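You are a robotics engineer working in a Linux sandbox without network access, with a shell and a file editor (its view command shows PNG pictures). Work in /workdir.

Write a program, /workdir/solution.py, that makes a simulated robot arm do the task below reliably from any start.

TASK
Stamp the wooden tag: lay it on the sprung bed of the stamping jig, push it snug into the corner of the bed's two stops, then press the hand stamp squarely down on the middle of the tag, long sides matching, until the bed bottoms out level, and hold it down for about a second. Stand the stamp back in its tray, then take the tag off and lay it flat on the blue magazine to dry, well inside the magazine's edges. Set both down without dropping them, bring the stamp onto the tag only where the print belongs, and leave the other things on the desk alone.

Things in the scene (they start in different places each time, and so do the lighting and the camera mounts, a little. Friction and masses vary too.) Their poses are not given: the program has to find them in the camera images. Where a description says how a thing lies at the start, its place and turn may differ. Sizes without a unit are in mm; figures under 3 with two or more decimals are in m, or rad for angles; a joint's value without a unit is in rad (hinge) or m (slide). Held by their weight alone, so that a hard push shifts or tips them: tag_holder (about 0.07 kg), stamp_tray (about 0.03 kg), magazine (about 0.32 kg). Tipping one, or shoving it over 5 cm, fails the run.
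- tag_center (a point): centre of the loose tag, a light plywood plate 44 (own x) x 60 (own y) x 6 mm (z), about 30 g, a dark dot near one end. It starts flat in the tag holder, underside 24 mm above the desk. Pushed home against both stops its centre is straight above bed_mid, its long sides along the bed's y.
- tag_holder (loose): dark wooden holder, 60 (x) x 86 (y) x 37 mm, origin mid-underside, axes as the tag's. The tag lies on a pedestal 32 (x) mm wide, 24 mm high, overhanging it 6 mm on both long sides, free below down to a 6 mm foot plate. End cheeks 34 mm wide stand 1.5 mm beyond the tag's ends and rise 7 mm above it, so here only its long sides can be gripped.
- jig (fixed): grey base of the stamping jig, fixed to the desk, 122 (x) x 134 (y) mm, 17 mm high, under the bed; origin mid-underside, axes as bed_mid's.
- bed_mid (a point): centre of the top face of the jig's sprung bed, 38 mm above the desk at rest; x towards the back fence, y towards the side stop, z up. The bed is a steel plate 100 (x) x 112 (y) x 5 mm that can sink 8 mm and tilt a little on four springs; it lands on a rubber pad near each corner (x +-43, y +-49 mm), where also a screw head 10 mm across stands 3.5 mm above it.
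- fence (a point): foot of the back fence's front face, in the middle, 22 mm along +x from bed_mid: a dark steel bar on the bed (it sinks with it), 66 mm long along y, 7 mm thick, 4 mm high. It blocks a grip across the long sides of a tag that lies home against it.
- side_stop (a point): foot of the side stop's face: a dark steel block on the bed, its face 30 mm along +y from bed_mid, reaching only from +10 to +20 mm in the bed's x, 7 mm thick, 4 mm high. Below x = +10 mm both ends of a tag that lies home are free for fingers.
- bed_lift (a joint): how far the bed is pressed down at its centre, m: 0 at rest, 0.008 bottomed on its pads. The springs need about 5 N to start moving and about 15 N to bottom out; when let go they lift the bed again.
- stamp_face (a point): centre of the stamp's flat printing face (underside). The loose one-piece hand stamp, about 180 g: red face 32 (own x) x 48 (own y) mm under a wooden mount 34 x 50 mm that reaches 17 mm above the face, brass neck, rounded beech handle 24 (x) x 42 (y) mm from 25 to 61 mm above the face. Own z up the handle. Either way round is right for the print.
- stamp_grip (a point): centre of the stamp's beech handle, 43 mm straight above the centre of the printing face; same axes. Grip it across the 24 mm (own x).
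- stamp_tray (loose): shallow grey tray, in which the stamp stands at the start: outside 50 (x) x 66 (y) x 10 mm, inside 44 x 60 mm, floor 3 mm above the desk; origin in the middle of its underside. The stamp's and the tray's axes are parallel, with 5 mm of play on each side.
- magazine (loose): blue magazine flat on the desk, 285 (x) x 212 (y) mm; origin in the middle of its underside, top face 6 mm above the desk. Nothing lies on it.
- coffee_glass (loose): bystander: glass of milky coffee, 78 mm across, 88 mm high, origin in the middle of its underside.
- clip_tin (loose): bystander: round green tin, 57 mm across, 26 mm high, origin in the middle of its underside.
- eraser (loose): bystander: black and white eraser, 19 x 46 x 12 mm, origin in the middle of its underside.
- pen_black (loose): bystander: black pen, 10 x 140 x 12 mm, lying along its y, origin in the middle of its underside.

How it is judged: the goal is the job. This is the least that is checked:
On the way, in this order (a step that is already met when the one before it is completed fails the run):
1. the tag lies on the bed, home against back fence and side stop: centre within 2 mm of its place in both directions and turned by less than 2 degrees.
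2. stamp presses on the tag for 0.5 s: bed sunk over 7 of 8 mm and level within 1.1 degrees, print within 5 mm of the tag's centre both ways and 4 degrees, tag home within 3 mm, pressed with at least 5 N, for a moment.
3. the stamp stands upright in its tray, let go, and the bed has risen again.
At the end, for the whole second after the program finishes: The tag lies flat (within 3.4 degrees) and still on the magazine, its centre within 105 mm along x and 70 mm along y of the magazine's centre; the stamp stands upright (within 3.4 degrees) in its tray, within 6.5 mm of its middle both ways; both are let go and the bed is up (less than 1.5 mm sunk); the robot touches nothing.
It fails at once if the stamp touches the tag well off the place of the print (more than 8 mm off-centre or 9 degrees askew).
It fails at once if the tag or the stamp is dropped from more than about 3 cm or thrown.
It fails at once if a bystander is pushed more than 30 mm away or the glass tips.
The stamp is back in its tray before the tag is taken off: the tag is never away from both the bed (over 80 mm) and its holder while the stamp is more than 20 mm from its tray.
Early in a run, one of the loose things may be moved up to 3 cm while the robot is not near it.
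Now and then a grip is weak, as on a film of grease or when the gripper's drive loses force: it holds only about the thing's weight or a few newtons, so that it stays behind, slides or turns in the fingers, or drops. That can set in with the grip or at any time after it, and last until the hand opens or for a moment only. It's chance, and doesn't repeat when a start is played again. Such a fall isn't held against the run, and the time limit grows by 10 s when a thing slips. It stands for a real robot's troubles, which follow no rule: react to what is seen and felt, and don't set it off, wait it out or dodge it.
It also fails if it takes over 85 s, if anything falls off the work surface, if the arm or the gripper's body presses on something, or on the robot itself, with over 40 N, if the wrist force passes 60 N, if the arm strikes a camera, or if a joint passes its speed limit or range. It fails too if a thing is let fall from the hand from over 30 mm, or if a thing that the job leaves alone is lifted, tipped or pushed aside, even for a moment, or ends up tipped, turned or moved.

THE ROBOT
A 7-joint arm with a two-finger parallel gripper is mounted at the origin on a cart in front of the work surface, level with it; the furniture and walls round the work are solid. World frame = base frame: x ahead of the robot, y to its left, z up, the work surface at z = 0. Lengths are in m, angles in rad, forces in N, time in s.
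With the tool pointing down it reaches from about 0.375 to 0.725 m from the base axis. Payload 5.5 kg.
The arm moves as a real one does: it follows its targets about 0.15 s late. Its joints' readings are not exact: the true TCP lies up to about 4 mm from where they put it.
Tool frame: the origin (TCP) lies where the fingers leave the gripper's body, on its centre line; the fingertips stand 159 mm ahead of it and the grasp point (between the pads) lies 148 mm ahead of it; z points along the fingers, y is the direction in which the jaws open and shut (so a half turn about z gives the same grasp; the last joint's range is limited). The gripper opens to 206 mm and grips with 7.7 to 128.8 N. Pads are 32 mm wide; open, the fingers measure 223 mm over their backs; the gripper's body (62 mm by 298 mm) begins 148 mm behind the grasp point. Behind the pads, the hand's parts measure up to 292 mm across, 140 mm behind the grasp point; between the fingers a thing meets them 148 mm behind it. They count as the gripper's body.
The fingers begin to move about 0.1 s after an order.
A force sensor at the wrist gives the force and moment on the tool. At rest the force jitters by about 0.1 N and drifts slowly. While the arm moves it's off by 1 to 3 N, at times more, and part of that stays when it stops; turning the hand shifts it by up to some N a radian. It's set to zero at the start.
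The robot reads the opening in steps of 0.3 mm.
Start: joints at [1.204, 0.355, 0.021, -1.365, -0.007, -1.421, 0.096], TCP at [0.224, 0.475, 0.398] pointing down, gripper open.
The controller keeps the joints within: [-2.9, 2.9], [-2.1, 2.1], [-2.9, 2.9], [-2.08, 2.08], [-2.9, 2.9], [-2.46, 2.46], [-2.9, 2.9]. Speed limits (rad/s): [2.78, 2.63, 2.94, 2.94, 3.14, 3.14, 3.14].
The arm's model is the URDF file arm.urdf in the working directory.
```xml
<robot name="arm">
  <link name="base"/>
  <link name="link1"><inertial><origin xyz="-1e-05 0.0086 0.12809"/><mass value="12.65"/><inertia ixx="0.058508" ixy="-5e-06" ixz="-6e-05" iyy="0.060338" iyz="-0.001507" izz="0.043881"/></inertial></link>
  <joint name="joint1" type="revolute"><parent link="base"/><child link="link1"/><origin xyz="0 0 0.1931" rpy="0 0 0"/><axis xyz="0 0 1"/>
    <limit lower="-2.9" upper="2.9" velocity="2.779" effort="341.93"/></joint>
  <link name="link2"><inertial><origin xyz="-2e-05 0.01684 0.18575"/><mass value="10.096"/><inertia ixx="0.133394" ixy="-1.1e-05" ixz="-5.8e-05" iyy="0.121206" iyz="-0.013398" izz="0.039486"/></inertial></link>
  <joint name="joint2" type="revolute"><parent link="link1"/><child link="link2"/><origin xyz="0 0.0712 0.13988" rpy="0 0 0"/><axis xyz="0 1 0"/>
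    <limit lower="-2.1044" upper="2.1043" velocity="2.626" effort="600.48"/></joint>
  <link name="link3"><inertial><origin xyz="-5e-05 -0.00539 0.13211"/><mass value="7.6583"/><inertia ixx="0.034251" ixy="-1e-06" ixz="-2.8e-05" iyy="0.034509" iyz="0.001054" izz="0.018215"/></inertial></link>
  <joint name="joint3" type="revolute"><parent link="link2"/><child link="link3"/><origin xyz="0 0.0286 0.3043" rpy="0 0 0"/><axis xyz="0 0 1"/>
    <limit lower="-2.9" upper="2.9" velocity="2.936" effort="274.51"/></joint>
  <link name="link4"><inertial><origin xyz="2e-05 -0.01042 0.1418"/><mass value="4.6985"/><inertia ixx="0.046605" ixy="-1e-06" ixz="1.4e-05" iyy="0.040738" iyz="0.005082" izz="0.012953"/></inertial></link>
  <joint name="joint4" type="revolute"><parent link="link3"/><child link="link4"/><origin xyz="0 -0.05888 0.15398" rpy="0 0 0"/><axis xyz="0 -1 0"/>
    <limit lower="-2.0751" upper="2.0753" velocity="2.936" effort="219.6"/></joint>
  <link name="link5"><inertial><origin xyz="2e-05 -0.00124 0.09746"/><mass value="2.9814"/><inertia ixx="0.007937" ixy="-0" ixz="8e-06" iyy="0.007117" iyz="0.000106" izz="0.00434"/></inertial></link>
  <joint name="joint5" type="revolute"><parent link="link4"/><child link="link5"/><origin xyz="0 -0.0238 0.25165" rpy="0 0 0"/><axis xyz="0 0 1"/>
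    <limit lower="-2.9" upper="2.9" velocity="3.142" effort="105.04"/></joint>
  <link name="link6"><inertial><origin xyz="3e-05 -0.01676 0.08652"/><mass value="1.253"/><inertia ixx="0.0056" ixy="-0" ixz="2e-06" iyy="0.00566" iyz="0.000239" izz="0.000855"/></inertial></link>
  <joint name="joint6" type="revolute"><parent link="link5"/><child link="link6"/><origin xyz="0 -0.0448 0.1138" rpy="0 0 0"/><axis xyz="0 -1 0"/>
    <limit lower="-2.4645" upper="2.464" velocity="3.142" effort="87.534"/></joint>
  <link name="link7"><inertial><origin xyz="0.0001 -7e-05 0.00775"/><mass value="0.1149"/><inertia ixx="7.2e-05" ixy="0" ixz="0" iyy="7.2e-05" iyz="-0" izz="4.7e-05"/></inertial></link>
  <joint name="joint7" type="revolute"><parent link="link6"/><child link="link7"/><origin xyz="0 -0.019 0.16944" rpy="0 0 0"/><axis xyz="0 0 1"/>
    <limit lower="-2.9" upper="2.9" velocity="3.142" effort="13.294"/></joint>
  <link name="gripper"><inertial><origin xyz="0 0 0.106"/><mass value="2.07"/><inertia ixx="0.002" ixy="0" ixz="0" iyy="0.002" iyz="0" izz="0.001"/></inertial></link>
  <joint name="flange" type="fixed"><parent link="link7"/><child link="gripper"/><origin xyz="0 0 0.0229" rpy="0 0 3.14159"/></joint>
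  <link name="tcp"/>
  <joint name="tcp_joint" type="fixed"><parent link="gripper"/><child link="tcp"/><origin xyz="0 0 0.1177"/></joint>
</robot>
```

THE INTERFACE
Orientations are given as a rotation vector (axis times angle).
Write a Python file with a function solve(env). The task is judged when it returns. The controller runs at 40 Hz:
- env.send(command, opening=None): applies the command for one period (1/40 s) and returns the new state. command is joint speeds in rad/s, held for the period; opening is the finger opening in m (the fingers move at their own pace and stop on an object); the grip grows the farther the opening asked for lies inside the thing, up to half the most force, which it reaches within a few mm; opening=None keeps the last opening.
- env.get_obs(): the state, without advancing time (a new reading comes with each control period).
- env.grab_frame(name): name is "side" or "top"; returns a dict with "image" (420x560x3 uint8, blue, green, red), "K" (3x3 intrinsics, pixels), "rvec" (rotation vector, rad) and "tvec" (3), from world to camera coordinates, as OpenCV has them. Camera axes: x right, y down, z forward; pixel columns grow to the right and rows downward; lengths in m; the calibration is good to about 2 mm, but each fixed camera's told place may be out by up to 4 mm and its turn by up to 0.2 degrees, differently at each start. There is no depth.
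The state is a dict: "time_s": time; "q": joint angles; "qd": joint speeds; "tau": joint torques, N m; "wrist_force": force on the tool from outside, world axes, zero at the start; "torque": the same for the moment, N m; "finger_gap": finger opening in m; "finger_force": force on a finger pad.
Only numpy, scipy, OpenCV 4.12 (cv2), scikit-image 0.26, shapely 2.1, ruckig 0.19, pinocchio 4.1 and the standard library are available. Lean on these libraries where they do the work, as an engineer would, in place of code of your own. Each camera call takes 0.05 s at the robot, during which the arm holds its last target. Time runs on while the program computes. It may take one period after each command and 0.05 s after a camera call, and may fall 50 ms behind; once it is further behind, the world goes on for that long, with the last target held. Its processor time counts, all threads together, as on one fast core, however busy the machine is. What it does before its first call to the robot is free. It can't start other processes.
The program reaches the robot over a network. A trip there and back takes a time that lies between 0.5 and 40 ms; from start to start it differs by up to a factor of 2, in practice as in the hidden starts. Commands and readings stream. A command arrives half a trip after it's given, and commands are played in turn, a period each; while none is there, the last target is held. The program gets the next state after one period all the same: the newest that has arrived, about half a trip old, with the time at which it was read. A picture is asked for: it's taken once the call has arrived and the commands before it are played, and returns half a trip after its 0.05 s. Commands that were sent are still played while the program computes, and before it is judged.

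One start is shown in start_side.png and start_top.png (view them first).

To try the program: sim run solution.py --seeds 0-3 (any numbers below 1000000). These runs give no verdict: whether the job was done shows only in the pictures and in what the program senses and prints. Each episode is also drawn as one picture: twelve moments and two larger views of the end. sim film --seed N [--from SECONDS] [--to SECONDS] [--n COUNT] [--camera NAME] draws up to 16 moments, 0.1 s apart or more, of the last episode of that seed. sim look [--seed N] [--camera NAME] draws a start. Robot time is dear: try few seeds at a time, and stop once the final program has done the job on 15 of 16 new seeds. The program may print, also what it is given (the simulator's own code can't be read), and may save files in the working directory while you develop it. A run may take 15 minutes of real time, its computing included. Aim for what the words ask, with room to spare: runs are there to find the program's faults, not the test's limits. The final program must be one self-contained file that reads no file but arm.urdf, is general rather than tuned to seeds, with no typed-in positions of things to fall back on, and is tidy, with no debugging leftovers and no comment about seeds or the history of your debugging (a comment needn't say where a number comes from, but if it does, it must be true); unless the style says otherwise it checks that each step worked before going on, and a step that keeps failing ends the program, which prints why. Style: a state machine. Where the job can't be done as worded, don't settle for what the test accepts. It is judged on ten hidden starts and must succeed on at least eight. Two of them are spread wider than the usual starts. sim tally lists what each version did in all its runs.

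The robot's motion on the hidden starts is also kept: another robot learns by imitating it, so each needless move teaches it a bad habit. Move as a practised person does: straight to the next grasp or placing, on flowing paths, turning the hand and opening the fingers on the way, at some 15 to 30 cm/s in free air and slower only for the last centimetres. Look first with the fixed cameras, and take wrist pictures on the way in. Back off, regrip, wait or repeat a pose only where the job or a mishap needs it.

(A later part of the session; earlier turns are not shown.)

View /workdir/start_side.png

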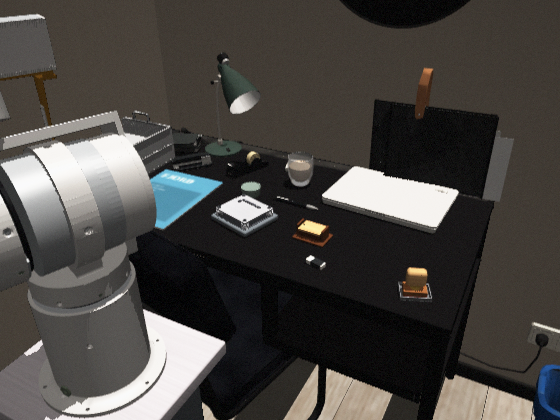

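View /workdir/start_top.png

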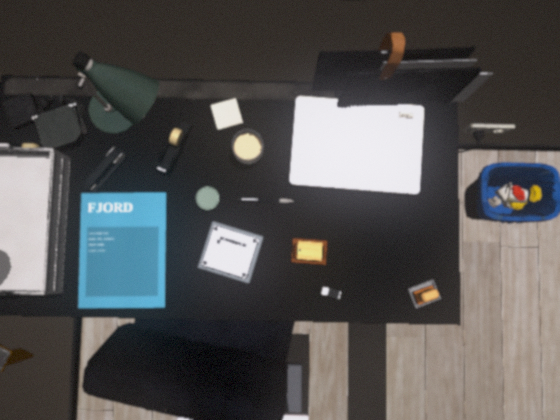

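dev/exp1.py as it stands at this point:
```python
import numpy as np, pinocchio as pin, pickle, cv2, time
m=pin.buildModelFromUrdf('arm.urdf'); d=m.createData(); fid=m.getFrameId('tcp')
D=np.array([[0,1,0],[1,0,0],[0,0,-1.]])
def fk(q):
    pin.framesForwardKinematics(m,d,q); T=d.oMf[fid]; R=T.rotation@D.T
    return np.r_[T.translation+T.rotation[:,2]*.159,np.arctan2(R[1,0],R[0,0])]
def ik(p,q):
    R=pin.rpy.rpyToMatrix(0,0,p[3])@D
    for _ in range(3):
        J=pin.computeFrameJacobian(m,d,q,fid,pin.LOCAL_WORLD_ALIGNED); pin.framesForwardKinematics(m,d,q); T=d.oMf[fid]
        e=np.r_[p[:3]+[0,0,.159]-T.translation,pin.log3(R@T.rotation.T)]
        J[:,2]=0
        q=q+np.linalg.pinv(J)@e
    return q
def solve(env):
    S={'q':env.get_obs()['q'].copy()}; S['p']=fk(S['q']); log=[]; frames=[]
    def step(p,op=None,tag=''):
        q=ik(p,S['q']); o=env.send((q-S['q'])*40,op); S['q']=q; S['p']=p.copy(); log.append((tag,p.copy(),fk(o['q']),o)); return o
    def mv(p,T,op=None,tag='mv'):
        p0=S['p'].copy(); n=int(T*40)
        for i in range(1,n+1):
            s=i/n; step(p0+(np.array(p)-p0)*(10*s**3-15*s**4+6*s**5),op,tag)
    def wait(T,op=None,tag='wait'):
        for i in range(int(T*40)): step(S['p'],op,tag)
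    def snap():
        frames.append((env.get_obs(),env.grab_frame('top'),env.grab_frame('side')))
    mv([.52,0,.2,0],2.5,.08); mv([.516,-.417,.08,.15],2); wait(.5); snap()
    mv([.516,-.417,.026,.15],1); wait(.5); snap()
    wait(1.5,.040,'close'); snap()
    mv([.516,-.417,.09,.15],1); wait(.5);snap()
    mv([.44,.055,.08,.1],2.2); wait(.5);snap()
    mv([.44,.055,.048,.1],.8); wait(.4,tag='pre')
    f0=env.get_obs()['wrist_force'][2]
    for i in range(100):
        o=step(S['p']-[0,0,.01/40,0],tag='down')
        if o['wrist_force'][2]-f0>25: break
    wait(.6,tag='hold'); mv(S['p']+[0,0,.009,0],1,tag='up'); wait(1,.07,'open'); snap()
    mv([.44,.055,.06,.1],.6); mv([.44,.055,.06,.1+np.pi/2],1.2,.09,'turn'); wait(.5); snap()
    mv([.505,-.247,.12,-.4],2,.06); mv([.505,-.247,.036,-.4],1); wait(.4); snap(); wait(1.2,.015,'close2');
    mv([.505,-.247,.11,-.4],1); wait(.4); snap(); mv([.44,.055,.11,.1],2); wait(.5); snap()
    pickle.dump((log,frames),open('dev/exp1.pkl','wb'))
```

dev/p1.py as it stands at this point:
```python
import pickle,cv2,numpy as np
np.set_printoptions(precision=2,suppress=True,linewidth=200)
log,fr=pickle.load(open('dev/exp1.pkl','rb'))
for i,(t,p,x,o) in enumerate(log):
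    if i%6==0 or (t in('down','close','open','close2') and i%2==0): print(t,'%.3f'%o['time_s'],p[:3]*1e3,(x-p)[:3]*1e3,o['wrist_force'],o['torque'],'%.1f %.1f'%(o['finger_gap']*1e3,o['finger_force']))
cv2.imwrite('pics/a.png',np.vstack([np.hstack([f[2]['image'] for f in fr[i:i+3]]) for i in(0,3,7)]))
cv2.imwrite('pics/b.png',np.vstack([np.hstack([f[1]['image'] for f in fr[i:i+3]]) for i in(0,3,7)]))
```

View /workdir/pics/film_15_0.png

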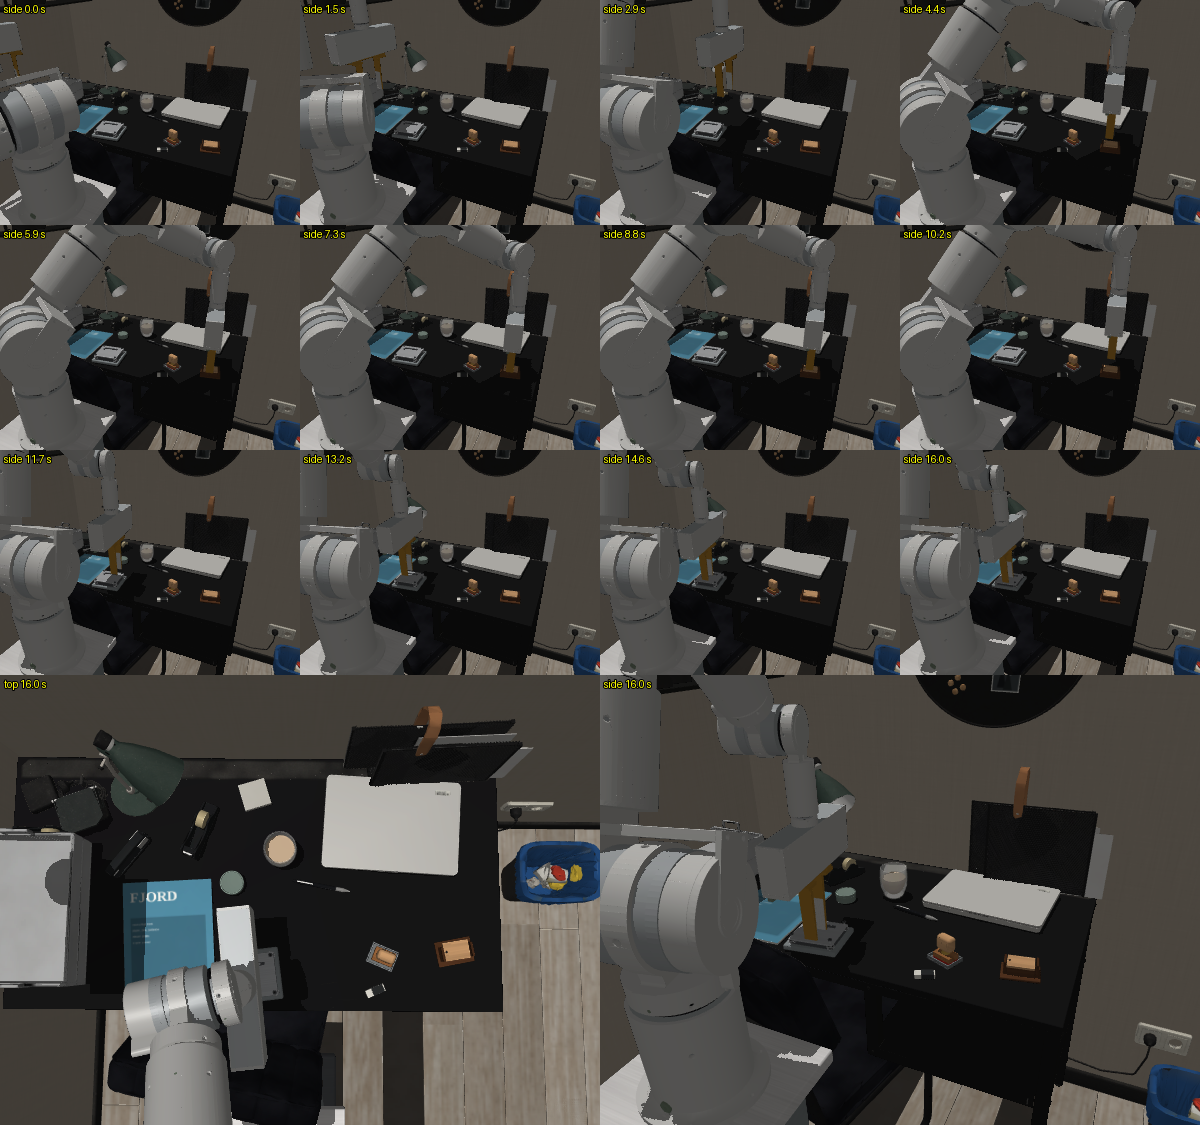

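```bash
cd /workdir; python - <<'E'
s=open('dev/exp1.py').read()
s=s.replace("log.append((tag,p.copy(),fk(o['q']),o)); return o","pickle.dump(('s',(tag,p.copy(),fk(o['q']),o)),F); F.flush(); return o")
s=s.replace("log=[]; frames=[]","F=open('dev/exp1.pkl','wb')")
s=s.replace("frames.append((env.get_obs(),env.grab_frame('top'),env.grab_frame('side')))","pickle.dump(('f',(env.get_obs(),env.grab_frame('top'),env.grab_frame('side'))),F)")
s=s.replace("    pickle.dump((log,frames),open('dev/exp1.pkl','wb'))","    F.close()")
s=s.replace("-f0>25: break","-f0>11: break\n    for i in range(200):\n        o=step(S['p']-[0,0,.002/40,0],tag='down2')\n        if o['wrist_force'][2]-f0>20: break")
s=s.replace("[.516,-.417,.026,.15]","[.516,-.417,.023,.15]")
open('dev/exp1.py','w').write(s)
s=open('dev/p1.py').read()
s=s.replace("log,fr=pickle.load(open('dev/exp1.pkl','rb'))","""log=[];fr=[];F=open('dev/exp1.pkl','rb')
try:
    while 1:
        k,v=pickle.load(F); (log if k=='s' else fr).append(v)
except EOFError: pass""")
open('dev/p1.py','w').write(s)
E
sim run dev/exp1.py --seeds 0; python dev/p1.py
```

```text
seed 0: ran (31.86 s)
  peaks (forces smoothed over 0.04 s; joint_speed as a share of its limit): {'wrist_N': 29.44, 'joint_speed': 0.75}
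seed 0 drawn, picture: /workdir/pics/film_16_0.png
1 run
mv 0.025 [223.77 474.49 238.31] [ 0.    0.   -0.01] [ 0.01 -0.01  0.02] [-0. -0.  0.] 205.5 0.0
mv 0.175 [224.68 473.03 238.19] [-0.9   1.47  0.11] [ 0.07  0.02 -0.1 ] [-0.01 -0.01  0.  ] 195.3 0.0
mv 0.325 [229.07 465.99 237.62] [-5.15  7.26  0.23] [-0.68  0.59  0.28] [ 0.04  0.06 -0.  ] 159.0 0.0
mv 0.475 [238.73 450.52 236.37] [-10.07  15.18   0.69] [-0.4   0.77 -0.35] [ 0.11  0.06 -0.  ] 120.8 0.0
mv 0.625 [254.43 425.37 234.34] [-14.73  23.41   1.9 ] [-1.43  1.3  -0.33] [ 0.1   0.07 -0.  ] 85.3 0.0
mv 0.775 [276.07 390.72 231.54] [-19.89  32.18   2.84] [-2.12  1.35  0.95] [ 0.11  0.08 -0.  ] 80.3 0.0
mv 0.925 [302.86 347.8  228.08] [-24.68  39.77   3.53] [-1.27  0.55 -0.95] [0.09 0.07 0.01] 80.1 0.0
mv 1.075 [333.51 298.71 224.12] [-28.28  45.31   4.11] [-1.21  2.03  0.19] [0.07 0.07 0.01] 80.1 0.0
mv 1.225 [366.33 246.14 219.87] [-30.43  48.41   4.54] [-0.84  0.83 -0.16] [0.04 0.06 0.01] 80.1 0.0
mv 1.375 [399.47 193.06 215.59] [-30.93  48.78   4.73] [-1.48  1.81 -1.27] [0.01 0.05 0.  ] 80.1 0.0
mv 1.525 [431.04 142.49 211.5 ] [-30.11  46.07   6.35] [-1.76  0.88  0.86] [-0.01  0.01  0.01] 80.1 0.0
mv 1.675 [459.28  97.25 207.85] [-29.81  40.02   5.26] [-1.9  -1.06 -0.3 ] [-0.07  0.05  0.01] 80.1 0.0
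mv 1.825 [482.76  59.65 204.82] [-24.83  33.41   4.76] [-1.57 -0.32  0.04] [-0.08  0.02  0.  ] 80.1 0.0
mv 1.975 [500.48  31.26 202.52] [-17.46  25.49   4.04] [-1.68 -1.47 -0.09] [-0.09  0.03 -0.  ] 80.1 0.0
mv 2.125 [512.12  12.63 201.02] [-10.46  16.52   3.24] [-2.35 -0.63  0.07] [-0.11  0.03  0.01] 80.1 0.0
mv 2.275 [518.12   3.01 200.24] [-5.12  8.07  2.48] [-1.23 -0.49  0.24] [-0.1   0.03 -0.  ] 80.1 0.0
mv 2.425 [519.92   0.12 200.01] [-1.68  2.38  1.69] [-2.16 -0.53 -0.38] [-0.09  0.05  0.02] 80.1 0.0
mv 2.575 [520.    -0.21 199.94] [0.17 1.13 0.9 ] [-2.25 -0.18 -0.1 ] [-0.03  0.06  0.01] 80.1 0.0
mv 2.725 [519.95  -4.98 198.57] [0.1  5.59 1.83] [-2.31  0.77 -0.4 ] [0.05 0.08 0.01] 80.1 0.0
mv 2.875 [519.8  -20.34 194.15] [ 0.03 15.41  5.54] [-2.31  0.85  0.03] [ 0.11  0.08 -0.  ] 80.1 0.0
mv 3.025 [519.53 -48.85 185.94] [ 2.07 27.19  9.95] [-2.03  0.43  1.67] [0.14 0.01 0.  ] 80.1 0.0
mv 3.175 [519.14 -90.11 174.07] [ 1.17 38.94 12.74] [-2.88  1.03 -0.48] [ 0.12  0.1  -0.  ] 80.1 0.0
mv 3.325 [ 518.64 -141.47  159.29] [ 1.23 48.8  15.62] [-1.43 -0.24 -0.12] [0.09 0.08 0.01] 80.1 0.0
mv 3.475 [ 518.09 -198.73  142.81] [-2.06 55.37 15.43] [-3.08  0.91 -0.82] [0.05 0.13 0.  ] 80.1 0.0
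mv 3.625 [ 517.54 -256.86  126.08] [-3.13 56.57 15.22] [-3.64 -0.39 -1.59] [-0.01  0.08  0.01] 80.1 0.0
mv 3.775 [ 517.02 -310.71  110.59] [-2.84 52.35 14.35] [-2.55 -1.18  0.63] [-0.07  0.08  0.01] 80.1 0.0
mv 3.925 [ 516.59 -355.73   97.63] [-2.05 43.31 11.73] [-3.6  -0.48 -0.86] [-0.1   0.13 -0.  ] 80.1 0.0
mv 4.075 [ 516.27 -388.66   88.16] [ 0.03 30.24  8.15] [-2.33 -2.01  0.5 ] [-0.16  0.09  0.01] 80.1 0.0
mv 4.225 [ 516.08 -408.27   82.51] [-0.27 17.33  4.27] [-2.9  -2.34 -0.11] [-0.17  0.11  0.01] 80.1 0.0
mv 4.375 [ 516.01 -416.07   80.27] [-0.62  6.24  1.07] [-3.91 -0.9  -0.54] [-0.16  0.14  0.  ] 80.1 0.0
wait 4.525 [ 516. -417.   80.] [0.09 0.97 0.21] [-3.   -0.55 -0.21] [-0.08  0.11  0.01] 80.1 0.0
wait 4.675 [ 516. -417.   80.] [0.27 0.62 0.57] [-3.28 -0.28  0.01] [-0.02  0.11  0.01] 80.1 0.0
wait 4.825 [ 516. -417.   80.] [0.33 0.38 0.85] [-3.29 -0.17 -0.14] [-0.02  0.12  0.01] 80.1 0.0
wait 4.975 [ 516. -417.   80.] [0.77 0.06 1.02] [-3.22 -0.29 -0.05] [-0.02  0.1   0.01] 80.1 0.0
mv 5.225 [ 516.   -417.     79.09] [0.6  0.11 1.25] [-3.23 -0.29  0.03] [-0.03  0.12  0.02] 80.1 0.0
mv 5.375 [ 516.  -417.    72.5] [0.38 0.21 7.2 ] [-3.28 -0.14  0.3 ] [-0.03  0.11  0.01] 80.1 0.0
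mv 5.525 [ 516.  -417.    59.4] [ 2.43 -1.23 14.75] [-2.74 -0.89  1.64] [-0.07  0.05  0.01] 80.1 0.0
mv 5.675 [ 516.  -417.    43.6] [ 0.64 -0.24 15.33] [-2.78 -0.17  0.68] [-0.01  0.11  0.01] 80.1 0.0
mv 5.825 [ 516.  -417.    30.5] [-0.64  0.33 11.73] [-3.08 -0.69 -0.19] [-0.03  0.11 -0.  ] 80.1 0.0
mv 5.975 [ 516.   -417.     23.91] [-0.43  0.19  5.88] [-2.92 -0.62 -0.17] [-0.03  0.11  0.  ] 80.1 0.0
wait 6.125 [ 516. -417.   23.] [-0.1  -0.01  1.13] [-3.3  -0.   -0.58] [-0.02  0.12  0.01] 80.1 0.0
wait 6.275 [ 516. -417.   23.] [ 0.54 -0.45  0.62] [-3.21 -0.27  0.01] [-0.02  0.1   0.  ] 80.1 0.0
wait 6.425 [ 516. -417.   23.] [ 0.67 -0.58  0.62] [-3.21 -0.19 -0.13] [-0.02  0.11  0.01] 80.1 0.0
wait 6.575 [ 516. -417.   23.] [ 0.69 -0.64  0.65] [-3.19 -0.19 -0.06] [-0.03  0.11  0.01] 80.1 0.0
close 6.725 [ 516. -417.   23.] [ 0.4  -0.47  0.47] [-3.04 -0.14  0.07] [-0.02  0.12  0.01] 80.1 0.0
close 6.775 [ 516. -417.   23.] [ 0.36 -0.37  0.42] [-3.21 -0.18 -0.07] [-0.02  0.11  0.  ] 80.1 0.0
close 6.825 [ 516. -417.   23.] [ 0.31 -0.36  0.39] [-3.05 -0.06 -0.14] [-0.01  0.1  -0.01] 78.1 0.0
close 6.875 [ 516. -417.   23.] [ 0.34 -0.34  0.38] [-3.13 -0.15 -0.1 ] [-0.02  0.1   0.  ] 69.5 0.0
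close 6.925 [ 516. -417.   23.] [ 0.34 -0.35  0.39] [-3.12 -0.03 -0.3 ] [-0.02  0.1   0.01] 58.4 0.0
close 6.975 [ 516. -417.   23.] [ 0.34 -0.34  0.4 ] [-3.18 -0.03  0.04] [-0.01  0.11  0.01] 47.4 0.0
close 7.025 [ 516. -417.   23.] [ 0.29 -0.35  0.36] [-3.26 -0.02 -0.03] [-0.01  0.12  0.01] 43.5 64.3
close 7.075 [ 516. -417.   23.] [ 0.34 -0.34  0.39] [-3.16 -0.11 -0.06] [-0.01  0.1   0.01] 43.5 64.3
close 7.125 [ 516. -417.   23.] [ 0.32 -0.36  0.38] [-3.21 -0.21 -0.15] [-0.01  0.1   0.01] 43.5 64.3
close 7.175 [ 516. -417.   23.] [ 0.36 -0.34  0.4 ] [-3.23 -0.07 -0.22] [-0.03  0.11  0.01] 43.5 64.3
close 7.225 [ 516. -417.   23.] [ 0.33 -0.34  0.37] [-3.2  -0.1  -0.06] [-0.01  0.11 -0.  ] 43.5 64.3
close 7.275 [ 516. -417.   23.] [ 0.35 -0.34  0.41] [-3.16 -0.11 -0.17] [-0.02  0.11  0.  ] 43.5 64.3
close 7.325 [ 516. -417.   23.] [ 0.35 -0.35  0.39] [-3.14 -0.1  -0.08] [-0.02  0.11  0.01] 43.5 64.3
close 7.375 [ 516. -417.   23.] [ 0.35 -0.37  0.4 ] [-3.05 -0.12 -0.14] [-0.01  0.11 -0.  ] 43.5 64.3
close 7.425 [ 516. -417.   23.] [ 0.31 -0.34  0.39] [-3.22 -0.14 -0.23] [-0.01  0.11 -0.  ] 43.5 64.3
close 7.475 [ 516. -417.   23.] [ 0.32 -0.35  0.39] [-3.15 -0.12 -0.18] [-0.01  0.11  0.01] 43.5 64.3
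close 7.525 [ 516. -417.   23.] [ 0.37 -0.32  0.38] [-3.18 -0.16 -0.16] [-0.02  0.11  0.  ] 43.5 64.3
close 7.575 [ 516. -417.   23.] [ 0.3  -0.38  0.38] [-3.18 -0.11 -0.17] [-0.01  0.11  0.01] 43.5 64.3
close 7.625 [ 516. -417.   23.] [ 0.36 -0.34  0.4 ] [-3.21 -0.13 -0.23] [-0.02  0.11  0.01] 43.5 64.3
close 7.675 [ 516. -417.   23.] [ 0.33 -0.35  0.4 ] [-3.19 -0.14 -0.14] [-0.02  0.11  0.01] 43.5 64.3
close 7.725 [ 516. -417.   23.] [ 0.33 -0.36  0.38] [-3.24 -0.19 -0.12] [-0.03  0.1   0.01] 43.5 64.3
close 7.775 [ 516. -417.   23.] [ 0.33 -0.39  0.42] [-3.17 -0.13 -0.13] [-0.02  0.11  0.  ] 43.5 64.3
close 7.825 [ 516. -417.   23.] [ 0.34 -0.36  0.41] [-3.19 -0.13 -0.14] [-0.02  0.1   0.  ] 43.5 64.3
close 7.875 [ 516. -417.   23.] [ 0.31 -0.32  0.38] [-3.16 -0.08 -0.17] [-0.02  0.11  0.01] 43.5 64.3
close 7.925 [ 516. -417.   23.] [ 0.31 -0.35  0.39] [-3.17 -0.11 -0.09] [-0.02  0.11  0.01] 43.5 64.3
close 7.975 [ 516. -417.   23.] [ 0.32 -0.34  0.38] [-3.22 -0.17 -0.18] [-0.03  0.11  0.  ] 43.5 64.3
close 8.025 [ 516. -417.   23.] [ 0.34 -0.33  0.37] [-3.15 -0.2  -0.13] [-0.02  0.11  0.01] 43.5 64.3
close 8.075 [ 516. -417.   23.] [ 0.33 -0.32  0.38] [-3.11 -0.08 -0.19] [-0.03  0.1   0.01] 43.5 64.3
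close 8.125 [ 516. -417.   23.] [ 0.36 -0.37  0.42] [-3.18 -0.12 -0.12] [-0.02  0.11  0.  ] 43.5 64.3
close 8.175 [ 516. -417.   23.] [ 0.34 -0.35  0.37] [-3.12 -0.09 -0.11] [-0.01  0.1   0.  ] 43.5 64.3
mv 8.425 [ 516.   -417.     24.08] [ 0.35 -0.37 -0.68] [-3.13 -0.17 -0.19] [-0.02  0.11  0.01] 43.5 64.3
mv 8.575 [ 516.   -417.     31.82] [ 0.34 -0.32 -8.43] [-3.17 -0.19 -0.12] [-0.02  0.11  0.01] 43.5 64.3
mv 8.725 [ 516.   -417.     47.22] [ -3.1    1.92 -19.64] [-3.26  0.13 -1.7 ] [-0.02  0.17  0.01] 43.5 64.3
mv 8.875 [ 516.   -417.     65.78] [ -0.92   0.05 -19.14] [-3.37 -0.38 -1.32] [-0.04  0.1   0.02] 43.5 64.3
mv 9.025 [ 516.   -417.     81.18] [  1.11  -1.72 -12.94] [-3.17 -0.64  1.1 ] [-0.03  0.1   0.  ] 43.5 64.3
mv 9.175 [ 516.   -417.     88.92] [ 0.89 -1.93 -5.83] [-3.19 -0.38  0.45] [-0.01  0.12  0.01] 43.5 64.3
wait 9.325 [ 516. -417.   90.] [ 0.4  -1.72 -0.48] [-2.96 -0.23  0.39] [-0.02  0.11  0.  ] 43.5 64.3
wait 9.475 [ 516. -417.   90.] [-0.39 -1.13  0.06] [-3.16 -0.28 -0.3 ] [-0.01  0.11  0.01] 43.5 64.3
wait 9.625 [ 516. -417.   90.] [-0.59 -1.01  0.05] [-3.06 -0.5  -0.11] [-0.05  0.12  0.  ] 43.5 64.3
wait 9.775 [ 516. -417.   90.] [-0.33 -0.54 -0.01] [-3.16 -0.42 -0.26] [-0.02  0.1   0.01] 43.5 64.3
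mv 10.033 [ 515.87 -416.21   89.98] [ 0.2  -1.37  0.2 ] [-3.08 -0.42 -0.28] [-0.04  0.1   0.01] 43.5 64.3
mv 10.183 [ 514.78 -409.42   89.84] [ 1.62 -8.23  1.69] [-2.77 -1.05 -0.19] [-0.13  0.06  0.02] 43.5 64.3
mv 10.333 [ 511.99 -392.07   89.47] [  2.47 -18.85   2.32] [-2.51 -2.04 -0.42] [-0.18  0.07  0.01] 43.5 64.3
mv 10.483 [ 507.19 -362.31   88.84] [  3.27 -28.91   1.15] [-2.65 -1.68 -0.17] [-0.14  0.11  0.  ] 43.5 64.3
mv 10.633 [ 500.47 -320.57   87.96] [  5.45 -40.12   1.46] [-1.89 -2.95 -0.13] [-0.16  0.06  0.01] 43.5 64.3
mv 10.783 [ 492.17 -269.02   86.86] [  6.83 -49.37   1.79] [-4.33 -2.43 -0.05] [-0.13  0.08 -0.01] 43.5 64.3
mv 10.933 [ 482.84 -211.08   85.64] [  7.49 -55.21   1.93] [-2.56 -2.14 -0.73] [-0.09  0.09  0.01] 43.5 64.3
mv 11.083 [ 473.16 -150.92   84.36] [  7.66 -57.29   2.1 ] [-2.98 -1.29 -1.28] [-0.04  0.09  0.  ] 43.5 64.3
mv 11.233 [463.83 -92.98  83.14] [  7.23 -55.21   2.14] [-3.71  1.16  0.12] [0.   0.09 0.  ] 43.5 64.3
mv 11.383 [455.53 -41.43  82.04] [  6.34 -49.22   2.1 ] [-3.32 -0.41 -0.53] [0.05 0.11 0.  ] 43.5 64.3
mv 11.533 [448.81   0.31  81.16] [  4.95 -39.91   1.96] [-3.36 -0.03 -0.94] [0.09 0.1  0.01] 43.5 64.3
mv 11.683 [444.01  30.07  80.53] [  3.28 -28.48   1.75] [-3.24 -0.3   0.87] [0.11 0.11 0.01] 43.5 64.3
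mv 11.833 [441.22  47.42  80.16] [  1.53 -16.6    1.49] [-3.7   0.45 -0.39] [0.12 0.11 0.01] 43.5 64.3
mv 11.983 [440.13  54.21  80.02] [ 0.46 -6.48  1.16] [-2.87  0.7  -0.39] [0.11 0.11 0.01] 43.5 64.3
wait 12.133 [440.  55.  80.] [ 0.67 -1.2   1.1 ] [-2.88  0.26 -0.45] [0.04 0.1  0.01] 43.5 64.3
wait 12.283 [440.  55.  80.] [ 0.94 -0.7   1.1 ] [-2.96 -0.21 -0.35] [-0.02  0.1   0.  ] 43.5 64.3
wait 12.433 [440.  55.  80.] [ 1.1  -0.67  1.09] [-3.06 -0.08 -0.2 ] [-0.02  0.1   0.01] 43.5 64.3
wait 12.583 [440.  55.  80.] [ 1.14 -0.46  1.09] [-2.91 -0.11 -0.32] [-0.01  0.1   0.01] 43.5 64.3
mv 12.833 [440.    55.    79.05] [0.74 0.12 1.89] [-2.95 -0.07 -0.12] [-0.01  0.1   0.01] 43.5 64.3
mv 12.983 [440.    55.    72.78] [1.57 0.45 7.09] [-2.8  -0.46  0.63] [-0.01  0.08  0.01] 43.5 64.3
mv 13.133 [440.    55.    62.13] [ 1.59  0.57 10.8 ] [-2.82 -0.24  0.78] [-0.01  0.09  0.01] 43.5 64.3
mv 13.283 [440.    55.    52.45] [0.01 0.45 8.86] [-3.14 -0.23 -0.88] [-0.02  0.1   0.01] 43.5 64.3
mv 13.433 [440.    55.    48.23] [-0.92  0.38  3.47] [-3.38  0.14 -0.4 ] [-0.02  0.1   0.01] 43.5 64.3
pre 13.583 [440.  55.  48.] [-0.43  0.59  0.19] [-3.07 -0.11 -0.55] [-0.02  0.1   0.02] 43.5 64.3
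pre 13.733 [440.  55.  48.] [0.32 0.81 0.14] [-2.93 -0.14 -0.11] [-0.02  0.09  0.01] 43.5 64.3
pre 13.883 [440.  55.  48.] [0.51 0.4  0.19] [-2.99 -0.24 -0.22] [-0.02  0.1   0.01] 43.5 64.3
down 13.933 [440.    55.    47.75] [0.54 0.35 0.44] [-3.   -0.09 -0.1 ] [-0.01  0.09  0.01] 43.5 64.3
down 13.983 [440.    55.    47.25] [0.61 0.3  0.95] [-3.17 -0.17  0.05] [-0.02  0.12 -0.  ] 43.5 64.3
down 14.033 [440.    55.    46.75] [0.81 0.3  1.45] [-3.25 -0.05 -0.06] [-0.02  0.12  0.01] 43.5 64.3
down 14.083 [440.    55.    46.25] [1.16 0.36 1.92] [-2.97 -0.    0.26] [-0.01  0.09  0.01] 43.5 64.3
down 14.133 [440.    55.    45.75] [1.35 0.39 2.28] [-2.9  -0.06  0.1 ] [-0.01  0.08  0.01] 43.5 64.3
down 14.183 [440.    55.    45.25] [1.34 0.33 2.43] [-2.98  0.01  0.1 ] [-0.02  0.09  0.  ] 43.5 64.3
down 14.233 [440.    55.    44.75] [1.17 0.31 2.38] [-3.12 -0.12 -0.12] [-0.01  0.1   0.01] 43.5 64.3
down 14.283 [440.    55.    44.25] [0.95 0.27 2.23] [-2.99 -0.13 -0.1 ] [-0.02  0.11  0.01] 43.5 64.3
down 14.333 [440.    55.    43.75] [0.74 0.17 2.03] [-3.02 -0.11 -0.05] [-0.01  0.1  -0.  ] 43.5 64.3
down 14.383 [440.    55.    43.25] [0.66 0.14 1.88] [-2.94 -0.42 -0.17] [-0.02  0.1   0.01] 43.5 64.3
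down 14.433 [440.    55.    42.75] [0.6  0.14 1.77] [-2.99 -0.21 -0.54] [-0.02  0.1   0.  ] 43.5 64.3
down 14.483 [440.    55.    42.25] [0.6  0.14 1.72] [-3.01 -0.14 -0.13] [-0.01  0.1   0.01] 43.5 64.3
down 14.533 [440.    55.    41.75] [0.61 0.12 1.7 ] [-2.8  -0.11  0.02] [-0.02  0.09 -0.  ] 43.5 64.3
down 14.583 [440.    55.    41.25] [0.63 0.11 1.71] [-2.86 -0.15 -0.27] [-0.01  0.11  0.02] 43.5 64.3
down 14.633 [440.    55.    40.75] [0.6  0.12 1.68] [-2.94 -0.41 -0.31] [-0.02  0.1   0.01] 43.5 64.3
down 14.683 [440.    55.    40.25] [0.63 0.12 1.72] [-2.96 -0.16 -0.24] [-0.02  0.1   0.01] 43.5 64.3
down 14.733 [440.    55.    39.75] [0.62 0.11 1.71] [-3.   -0.27 -0.19] [-0.01  0.1   0.01] 43.5 64.3
down 14.783 [440.    55.    39.25] [0.62 0.08 1.72] [-2.95 -0.11  0.07] [-0.02  0.1   0.  ] 43.5 64.3
down 14.833 [440.    55.    38.75] [0.62 0.1  1.72] [-3.16 -0.15 -0.34] [-0.02  0.09  0.  ] 43.5 64.3
down 14.883 [440.    55.    38.25] [0.64 0.11 1.72] [-3.06 -0.42 -0.31] [-0.01  0.09  0.01] 43.5 64.3
down 14.933 [440.    55.    37.75] [0.61 0.08 1.71] [-2.91 -0.3  -0.26] [-0.02  0.1   0.  ] 43.5 64.3
down 14.983 [440.    55.    37.25] [0.64 0.09 1.72] [-3.1  -0.12 -0.35] [-0.02  0.1   0.01] 43.5 64.3
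down 15.033 [440.    55.    36.75] [0.64 0.12 1.7 ] [-2.97 -0.27 -0.16] [-0.02  0.1   0.01] 43.5 64.3
down 15.083 [440.    55.    36.25] [0.64 0.1  1.7 ] [-3.27  0.08  1.25] [-0.05  0.08  0.  ] 43.5 65.0
down 15.133 [440.    55.    35.75] [0.66 0.09 1.76] [-4.34  0.31  5.95] [0.12 0.38 0.01] 43.5 67.2
down 15.183 [440.    55.    35.25] [0.66 0.09 1.84] [-4.56  0.06  6.27] [0.01 0.48 0.01] 43.5 67.5
down 15.233 [440.    55.    34.75] [0.65 0.11 1.88] [-4.5  -0.51  6.77] [-0.09  0.5   0.01] 43.5 67.8
down 15.283 [440.    55.    34.25] [0.62 0.09 1.89] [-4.53 -0.75  7.39] [-0.19  0.48  0.01] 43.5 68.0
down 15.333 [440.    55.    33.75] [0.63 0.13 1.9 ] [-4.67 -1.13  7.79] [-0.29  0.48 -0.  ] 43.5 68.3
down 15.383 [440.    55.    33.25] [0.66 0.11 1.94] [-4.62 -1.63  8.54] [-0.4   0.48 -0.01] 43.5 68.6
down 15.433 [440.    55.    32.75] [0.68 0.05 1.96] [-5.18  0.46  9.13] [0.22 0.67 0.02] 43.5 68.9
down 15.483 [440.    55.    32.25] [0.65 0.08 1.96] [-5.52  0.17  9.82] [0.11 0.69 0.02] 43.5 69.2
down 15.533 [440.    55.    31.75] [0.66 0.09 1.99] [-5.51 -0.24 10.23] [0.03 0.7  0.02] 43.5 69.5
down 15.583 [440.    55.    31.25] [0.66 0.07 2.  ] [-5.39 -0.79 10.77] [-0.09  0.71  0.01] 43.5 69.8
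down2 15.683 [440.    55.    30.85] [0.67 0.08 1.45] [-4.92 -1.22 11.69] [-0.3   0.65  0.  ] 43.5 70.3
down2 15.833 [440.    55.    30.55] [0.64 0.03 0.89] [-5.62  0.72 12.71] [0.23 0.8  0.02] 43.5 70.7
down2 15.983 [440.    55.    30.25] [0.66 0.07 0.93] [-6.01  0.44 13.05] [0.16 0.88 0.01] 43.5 70.9
down2 16.133 [440.    55.    29.95] [0.69 0.08 0.96] [-6.09  0.15 13.37] [0.09 0.89 0.02] 43.5 71.1
down2 16.283 [440.    55.    29.65] [0.68 0.05 0.96] [-6.18 -0.09 13.7 ] [0.01 0.9  0.02] 43.5 71.2
down2 16.433 [440.    55.    29.35] [0.7  0.08 0.97] [-6.35 -0.45 14.21] [-0.03  0.9   0.01] 43.5 71.4
down2 16.583 [440.    55.    29.05] [0.65 0.07 0.96] [-6.4  -0.3  15.11] [-0.07  0.93  0.01] 43.5 71.9
hold 16.733 [440.   55.   28.9] [0.67 0.09 1.02] [-8.09  0.44 24.51] [0.08 1.22 0.01] 43.5 76.8
hold 16.883 [440.   55.   28.9] [0.66 0.08 1.02] [-8.04  0.35 24.45] [0.08 1.21 0.01] 43.5 76.8
hold 17.033 [440.   55.   28.9] [0.66 0.07 1.01] [-8.08  0.34 24.46] [ 0.08  1.22 -0.  ] 43.5 76.8
hold 17.183 [440.   55.   28.9] [0.72 0.06 1.02] [-8.11  0.34 24.44] [0.08 1.22 0.01] 43.5 76.8
up 17.333 [440.    55.    28.93] [0.66 0.07 0.99] [-8.12  0.4  24.4 ] [0.08 1.22 0.01] 43.5 76.8
up 17.483 [440.    55.    29.61] [0.68 0.07 0.32] [-8.12  0.39 24.33] [0.07 1.21 0.01] 43.5 76.8
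up 17.633 [440.    55.    31.38] [ 0.67  0.05 -1.45] [-8.08  0.41 24.36] [ 0.09  1.22 -0.  ] 43.5 76.8
up 17.783 [440.    55.    33.82] [ 0.7   0.09 -3.9 ] [-8.09  0.35 24.4 ] [ 0.08  1.22 -0.  ] 43.5 76.8
up 17.933 [440.    55.    36.12] [ 0.49  0.04 -5.76] [ 1.9   1.72 13.62] [ 0.49 -1.56  0.01] 43.5 71.2
up 18.083 [440.    55.    37.54] [ 0.55  0.01 -5.06] [ 0.92  3.1  11.18] [ 0.92 -1.17  0.04] 43.5 69.9
up 18.233 [440.   55.   37.9] [ 0.51 -0.03 -4.05] [0.68 3.71 9.67] [ 1.25 -1.16  0.05] 43.5 69.1
open 18.283 [440.   55.   37.9] [ 0.53 -0.05 -3.83] [0.97 4.09 9.48] [ 1.29 -1.18  0.06] 43.5 68.9
open 18.333 [440.   55.   37.9] [ 0.52 -0.02 -3.73] [1.03 4.08 9.44] [ 1.32 -1.2   0.06] 43.5 68.7
open 18.383 [440.   55.   37.9] [ 0.09 -0.15 -3.77] [-7.35  1.79  8.92] [0.56 1.36 0.06] 45.2 4.5
open 18.433 [440.   55.   37.9] [-1.17 -0.45 -3.77] [-8.81 -0.51  9.26] [-0.05  1.44  0.02] 53.7 4.7
open 18.483 [440.   55.   37.9] [-3.42 -1.03 -3.92] [-31.53  -0.67   7.29] [0.1  8.28 0.24] 63.4 21.5
open 18.533 [440.   55.   37.9] [-5.2  -1.36 -3.98] [-31.65   4.55   8.34] [1.45 8.28 0.34] 67.6 15.9
open 18.583 [440.   55.   37.9] [-5.91 -1.42 -4.01] [-30.36   4.08   8.81] [1.31 7.98 0.33] 69.0 15.7
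open 18.633 [440.   55.   37.9] [-6.13 -1.42 -4.08] [-31.09   2.49   8.39] [0.81 8.27 0.3 ] 69.5 16.2
open 18.683 [440.   55.   37.9] [-6.22 -1.4  -4.1 ] [-30.43   2.12   8.67] [0.69 8.06 0.28] 69.5 16.0
open 18.733 [440.   55.   37.9] [-6.24 -1.41 -4.09] [-30.63   2.14   8.76] [0.69 8.15 0.28] 69.5 16.1
open 18.783 [440.   55.   37.9] [-6.24 -1.41 -4.11] [-30.89   2.08   8.66] [0.68 8.22 0.28] 69.8 16.2
open 18.833 [440.   55.   37.9] [-6.25 -1.41 -4.12] [-30.99   2.08   8.72] [0.69 8.24 0.28] 69.8 16.2
open 18.883 [440.   55.   37.9] [-6.24 -1.41 -4.11] [-30.91   2.01   8.7 ] [0.67 8.25 0.28] 69.8 16.2
open 18.933 [440.   55.   37.9] [-6.25 -1.38 -4.12] [-30.98   2.01   8.58] [0.68 8.25 0.28] 69.8 16.2
open 18.983 [440.   55.   37.9] [-6.25 -1.4  -4.12] [-30.95   2.01   8.63] [0.68 8.25 0.28] 69.8 16.2
open 19.033 [440.   55.   37.9] [-6.24 -1.4  -4.11] [-30.99   2.     8.59] [0.68 8.25 0.29] 69.8 16.2
open 19.083 [440.   55.   37.9] [-6.26 -1.42 -4.11] [-31.02   2.04   8.67] [0.68 8.25 0.27] 69.8 16.2
open 19.133 [440.   55.   37.9] [-6.2  -1.38 -4.1 ] [-30.92   2.03   8.67] [0.67 8.24 0.28] 69.8 16.2
open 19.183 [440.   55.   37.9] [-6.25 -1.41 -4.12] [-31.02   1.95   8.71] [0.68 8.25 0.28] 69.8 16.2
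open 19.233 [440.   55.   37.9] [-6.26 -1.44 -4.13] [-30.98   2.12   8.72] [0.67 8.26 0.28] 69.8 16.2
mv 19.383 [440.    55.    37.92] [-6.24 -1.43 -4.12] [-31.02   2.13   8.74] [0.68 8.25 0.28] 69.8 16.2
mv 19.533 [440.    55.    41.26] [-6.35 -1.45 -7.46] [-26.95   2.94   8.54] [0.96 7.01 0.28] 69.8 14.8
mv 19.683 [440.    55.    50.67] [ -6.72  -1.58 -14.28] [-15.05   6.68   4.18] [1.99 3.45 0.34] 69.8 9.1
mv 19.833 [440.    55.    58.57] [ -6.08  -1.69 -13.47] [-2.94 -0.56  0.32] [-0.01  0.01  0.01] 69.8 0.0
turn 19.983 [440.  55.  60.] [-0.15 -0.46 -4.51] [-2.67 -0.49  0.86] [-0.01  0.07 -0.  ] 70.1 0.0
turn 20.133 [440.  55.  60.] [ 1.11 -0.21 -0.64] [-3.   -0.34  0.42] [ 0.    0.13 -0.01] 80.3 0.0
turn 20.283 [440.  55.  60.] [ 0.5  -0.39 -0.46] [-3.26 -0.64  0.28] [-0.01  0.11 -0.02] 89.5 0.0
turn 20.433 [440.  55.  60.] [ 0.47 -0.37 -0.47] [-4.35 -0.36  0.23] [-0.03  0.12 -0.03] 90.0 0.0
turn 20.583 [440.  55.  60.] [ 0.44 -0.4  -0.47] [-4.6  -2.13  0.08] [-0.05  0.16 -0.01] 90.0 0.0
turn 20.733 [440.  55.  60.] [ 0.48 -0.37 -0.45] [-7.19 -3.46 -1.33] [-0.12  0.2  -0.01] 90.0 0.0
turn 20.883 [440.  55.  60.] [ 0.43 -0.37 -0.46] [-6.1  -5.5  -0.35] [-0.17  0.21 -0.01] 90.0 0.0
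turn 21.033 [440.  55.  60.] [ 0.49 -0.36 -0.45] [-6.74 -6.29 -0.1 ] [-0.21  0.2  -0.01] 90.0 0.0
wait 21.183 [440.  55.  60.] [ 0.45 -0.39 -0.45] [-6.32 -6.59  0.09] [-0.22  0.19 -0.04] 90.0 0.0
wait 21.333 [440.  55.  60.] [ 0.03 -0.49 -0.34] [-6.26 -6.57 -0.  ] [-0.23  0.2  -0.04] 90.0 0.0
wait 21.483 [440.  55.  60.] [ 0.34 -0.15  0.11] [-6.47 -6.52  0.12] [-0.21  0.2  -0.04] 90.0 0.0
wait 21.633 [440.  55.  60.] [0.72 0.21 0.39] [-6.24 -6.55 -0.08] [-0.22  0.19 -0.05] 90.0 0.0
mv 21.883 [440.14  54.33  60.13] [0.45 0.99 0.22] [-6.3  -6.38 -0.1 ] [-0.2   0.2  -0.04] 88.1 0.0
mv 22.033 [441.36  48.68  61.26] [-0.96  6.29 -0.83] [-6.62 -5.73  0.15] [-0.15  0.21 -0.04] 63.2 0.0
mv 22.183 [444.42  34.47  64.08] [-2.62 14.34 -2.33] [-6.48 -5.25 -0.77] [-0.11  0.22 -0.04] 60.1 0.0
mv 22.333 [449.55  10.62  68.82] [-4.4  23.02 -3.98] [-5.69 -4.14  0.25] [-0.1   0.23 -0.02] 60.1 0.0
mv 22.483 [456.57 -21.98  75.29] [-6.13 31.37 -5.36] [-7.76 -4.31  0.05] [-0.07  0.24 -0.03] 60.1 0.0
mv 22.633 [464.96 -60.98  83.04] [-6.25 37.49 -4.43] [-8.11 -4.17  0.57] [-0.05  0.23  0.  ] 60.1 0.0
mv 22.783 [ 474.02 -103.08   91.41] [-6.05 40.29 -3.59] [-6.52 -2.56 -1.05] [-0.05  0.2   0.  ] 60.1 0.0
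mv 22.933 [ 482.95 -144.54   99.64] [-5.96 39.47 -3.48] [-6.02  1.04  0.87] [-0.03  0.18 -0.01] 60.1 0.0
mv 23.083 [ 490.95 -181.74  107.03] [-5.02 35.14 -2.59] [-4.87 -0.4   1.04] [-0.06  0.12  0.  ] 60.1 0.0
mv 23.233 [ 497.39 -211.62  112.97] [-3.39 27.92 -1.07] [-2.51  0.17  0.23] [-0.07  0.07 -0.  ] 60.1 0.0
mv 23.383 [ 501.83 -232.27  117.07] [-1.47 18.96  0.66] [-0.9  -0.76  0.6 ] [-0.1   0.04 -0.01] 60.1 0.0
mv 23.533 [ 504.22 -243.39  119.28] [0.51 9.81 2.45] [ 0.27  0.23 -0.64] [-0.1   0.01 -0.02] 60.1 0.0
mv 23.683 [ 504.97 -246.85  119.97] [2.   2.54 3.81] [-1.05 -0.65  0.54] [-0.09  0.   -0.01] 60.1 0.0
mv 23.833 [ 505.   -247.    119.68] [1.61 0.33 3.18] [ 0.81 -0.12  0.22] [-0.04 -0.01 -0.01] 60.1 0.0
mv 23.983 [ 505.   -247.    113.37] [0.73 0.67 7.48] [ 0.39 -0.03  0.32] [-0.02 -0.   -0.01] 60.1 0.0
mv 24.133 [ 505.   -247.     96.88] [ 2.61  0.05 17.92] [0.91 0.06 1.76] [-0.04 -0.06 -0.01] 60.1 0.0
mv 24.283 [ 505.   -247.     74.07] [ 1.32  0.19 22.05] [0.98 0.21 1.06] [-0.03  0.   -0.01] 60.1 0.0
mv 24.433 [ 505.   -247.     52.61] [-0.8   1.04 19.71] [-0.22 -0.36  0.33] [-0.02  0.   -0.01] 60.1 0.0
mv 24.583 [ 505.  -247.    39.4] [-1.46  1.25 11.87] [ 0.26  0.26 -0.01] [-0.01 -0.01 -0.01] 60.1 0.0
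mv 24.733 [ 505.   -247.     36.01] [-1.17  0.8   2.94] [-0.4  -0.05 -0.86] [-0.    0.01 -0.  ] 60.1 0.0
wait 24.883 [ 505. -247.   36.] [0.33 0.04 0.62] [0.67 0.14 0.43] [-0.02 -0.05 -0.  ] 60.1 0.0
wait 25.033 [ 505. -247.   36.] [ 0.96 -0.21  0.67] [ 0.31  0.16 -0.01] [-0.01  0.   -0.  ] 60.1 0.0
close2 25.283 [ 505. -247.   36.] [ 0.92 -0.27  0.58] [ 0.31 -0.07  0.17] [-0.01 -0.    0.  ] 60.1 0.0
close2 25.333 [ 505. -247.   36.] [ 0.75 -0.16  0.48] [0.08 0.11 0.02] [-0.01 -0.    0.  ] 60.1 0.0
close2 25.383 [ 505. -247.   36.] [ 0.6  -0.13  0.41] [ 0.17  0.14 -0.18] [-0.02 -0.01 -0.01] 58.2 0.0
close2 25.433 [ 505. -247.   36.] [ 0.5  -0.1   0.37] [ 0.31  0.14 -0.08] [-0.01 -0.   -0.01] 49.6 0.0
close2 25.483 [ 505. -247.   36.] [ 0.5  -0.11  0.37] [ 0.36  0.13 -0.01] [-0.01 -0.01 -0.01] 38.2 0.0
close2 25.533 [ 505. -247.   36.] [ 0.48 -0.14  0.38] [-0.32  0.42  1.44] [ 0.19  0.24 -0.  ] 26.0 0.6
close2 25.583 [ 505. -247.   36.] [ 0.53 -0.11  0.35] [0.14 0.37 0.18] [ 0.08  0.08 -0.01] 23.8 64.4
close2 25.633 [ 505. -247.   36.] [ 0.55 -0.12  0.37] [0.06 0.3  0.18] [ 0.07  0.07 -0.  ] 23.8 64.4
close2 25.683 [ 505. -247.   36.] [ 0.54 -0.13  0.36] [0.02 0.38 0.02] [ 0.07  0.08 -0.  ] 23.8 64.4
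close2 25.733 [ 505. -247.   36.] [ 0.55 -0.13  0.38] [0.05 0.29 0.22] [ 0.06  0.07 -0.01] 23.8 64.4
close2 25.783 [ 505. -247.   36.] [ 0.55 -0.14  0.38] [0.16 0.53 0.25] [ 0.08  0.07 -0.01] 23.8 64.4
close2 25.833 [ 505. -247.   36.] [ 0.5  -0.2   0.38] [0.49 0.39 0.02] [ 0.12 -0.05  0.  ] 23.8 64.4
close2 25.883 [ 505. -247.   36.] [ 0.45 -0.3   0.37] [ 0.44  0.49 -0.05] [ 0.1  -0.06 -0.  ] 23.8 64.4
close2 25.933 [ 505. -247.   36.] [ 0.45 -0.41  0.39] [ 0.48  0.36 -0.06] [ 0.1  -0.06 -0.  ] 23.8 64.4
close2 25.983 [ 505. -247.   36.] [ 0.41 -0.42  0.35] [0.42 0.52 0.04] [ 0.1  -0.05  0.  ] 23.8 64.4
close2 26.033 [ 505. -247.   36.] [ 0.42 -0.4   0.36] [0.49 0.43 0.01] [ 0.12 -0.05 -0.  ] 23.8 64.4
close2 26.083 [ 505. -247.   36.] [ 0.41 -0.46  0.38] [0.43 0.53 0.01] [ 0.12 -0.06 -0.01] 23.8 64.4
close2 26.133 [ 505. -247.   36.] [ 0.39 -0.47  0.38] [ 0.4   0.5  -0.11] [ 0.11 -0.06  0.  ] 23.8 64.4
close2 26.183 [ 505. -247.   36.] [ 0.37 -0.45  0.36] [0.5  0.54 0.01] [ 0.12 -0.06  0.  ] 23.8 64.4
close2 26.233 [ 505. -247.   36.] [ 0.36 -0.49  0.38] [ 0.5   0.43 -0.01] [ 0.11 -0.06 -0.  ] 23.8 64.4
close2 26.283 [ 505. -247.   36.] [ 0.37 -0.43  0.35] [ 0.45  0.53 -0.02] [ 0.12 -0.05  0.  ] 23.8 64.4
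close2 26.333 [ 505. -247.   36.] [ 0.36 -0.47  0.36] [0.52 0.52 0.09] [ 0.11 -0.06 -0.  ] 23.8 64.4
close2 26.383 [ 505. -247.   36.] [ 0.38 -0.49  0.37] [ 0.38  0.46 -0.06] [ 0.11 -0.05  0.  ] 23.8 64.4
close2 26.433 [ 505. -247.   36.] [ 0.36 -0.48  0.36] [ 0.49  0.52 -0.04] [ 0.12 -0.06  0.  ] 23.8 64.4
mv 26.483 [ 505.   -247.     36.01] [ 0.41 -0.45  0.37] [0.49 0.5  0.02] [ 0.11 -0.06  0.  ] 23.8 64.4
mv 26.633 [ 505. -247.   39.] [ 0.4  -0.46 -2.62] [ 0.49  0.53 -0.1 ] [ 0.11 -0.06  0.01] 23.8 64.4
mv 26.783 [ 505.   -247.     50.63] [ -0.88  -0.02 -13.84] [ 0.64 -0.53 -2.96] [-0.02 -0.11  0.  ] 23.8 64.4
mv 26.933 [ 505.   -247.     69.54] [ -3.56   0.76 -21.2 ] [-0.23  0.45 -2.92] [ 0.03  0.04 -0.01] 23.8 64.4
mv 27.083 [ 505.   -247.     89.63] [  0.52  -1.19 -18.33] [ 1.45 -0.47 -1.06] [-0.01 -0.04  0.  ] 23.8 64.4
mv 27.233 [ 505.   -247.    104.16] [  1.73  -2.04 -11.9 ] [ 0.59  0.15 -1.18] [ 0.01 -0.02 -0.01] 23.8 64.4
mv 27.383 [ 505.   -247.    109.72] [ 1.33 -2.07 -4.12] [ 0.3  -0.02 -0.97] [ 0.01 -0.01 -0.  ] 23.8 64.4
wait 27.533 [ 505. -247.  110.] [ 0.6  -1.83  0.01] [ 0.49 -0.16 -0.73] [-0.03 -0.02  0.  ] 23.8 64.4
wait 27.683 [ 505. -247.  110.] [-0.12 -0.82 -0.01] [ 0.18  0.1  -1.71] [ 0.   -0.01 -0.01] 23.8 64.4
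wait 27.833 [ 505. -247.  110.] [-0.18 -0.55 -0.04] [ 0.15  0.17 -1.49] [ 0.01 -0.01 -0.01] 23.8 64.4
mv 28.083 [ 504.86 -246.33  110.  ] [-0.04 -1.04 -0.09] [ 0.37  0.08 -1.48] [ 0.01 -0.   -0.01] 23.8 64.4
mv 28.233 [ 503.64 -240.68  110.  ] [ 1.48 -6.74  0.62] [-0.02  0.09 -2.13] [-0.    0.01 -0.01] 23.8 64.4
mv 28.383 [ 500.58 -226.47  110.  ] [  3.2  -16.23   2.21] [ 0.6  -1.07 -0.79] [-0.13  0.01  0.  ] 23.8 64.4
mv 28.533 [ 495.45 -202.62  110.  ] [  4.18 -23.61   0.83] [-0.35 -1.75 -1.55] [-0.15 -0.02 -0.  ] 23.8 64.4
mv 28.683 [ 488.43 -170.02  110.  ] [  5.71 -29.97   0.3 ] [ 0.71 -0.64 -1.14] [-0.08 -0.02 -0.  ] 23.8 64.4
mv 28.833 [ 480.04 -131.02  110.  ] [  7.28 -35.92   0.6 ] [-0.51 -2.2  -1.74] [-0.08 -0.02  0.01] 23.8 64.4
mv 28.983 [470.98 -88.92 110.  ] [  7.63 -38.92   0.6 ] [ 0.34  0.17 -1.63] [-0.04  0.01  0.  ] 23.8 64.4
mv 29.133 [462.05 -47.46 110.  ] [  7.25 -38.36   0.62] [ 0.51  0.3  -1.33] [0.02 0.03 0.  ] 23.8 64.4
mv 29.283 [454.05 -10.26 110.  ] [  6.28 -34.31   0.72] [-3.18 -0.08 -1.51] [0.06 0.05 0.01] 23.8 64.4
mv 29.433 [447.61  19.62 110.  ] [  4.78 -27.37   0.78] [-2.1   0.58 -0.17] [0.11 0.07 0.01] 23.8 64.4
mv 29.583 [443.17  40.27 110.  ] [  2.84 -18.51   0.79] [-3.08  1.51 -1.63] [0.12 0.09 0.02] 23.8 64.4
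mv 29.733 [440.78  51.39 110.  ] [ 1.08 -9.44  0.79] [-3.07  1.39 -1.75] [0.14 0.13 0.01] 23.8 64.4
mv 29.883 [440.03  54.85 110.  ] [ 0.65 -2.82  0.64] [-2.27  0.8  -1.59] [ 0.1   0.09 -0.  ] 23.8 64.4
wait 30.033 [440.  55. 110.] [ 0.64 -0.52  0.61] [-2.42  0.18 -1.39] [0.05 0.08 0.02] 23.8 64.4
wait 30.183 [440.  55. 110.] [ 0.63 -0.53  0.56] [-2.33 -0.07 -1.34] [ 0.    0.08 -0.  ] 23.8 64.4
wait 30.333 [440.  55. 110.] [ 0.63 -0.51  0.54] [-2.44 -0.03 -1.32] [-0.    0.08  0.01] 23.8 64.4
```

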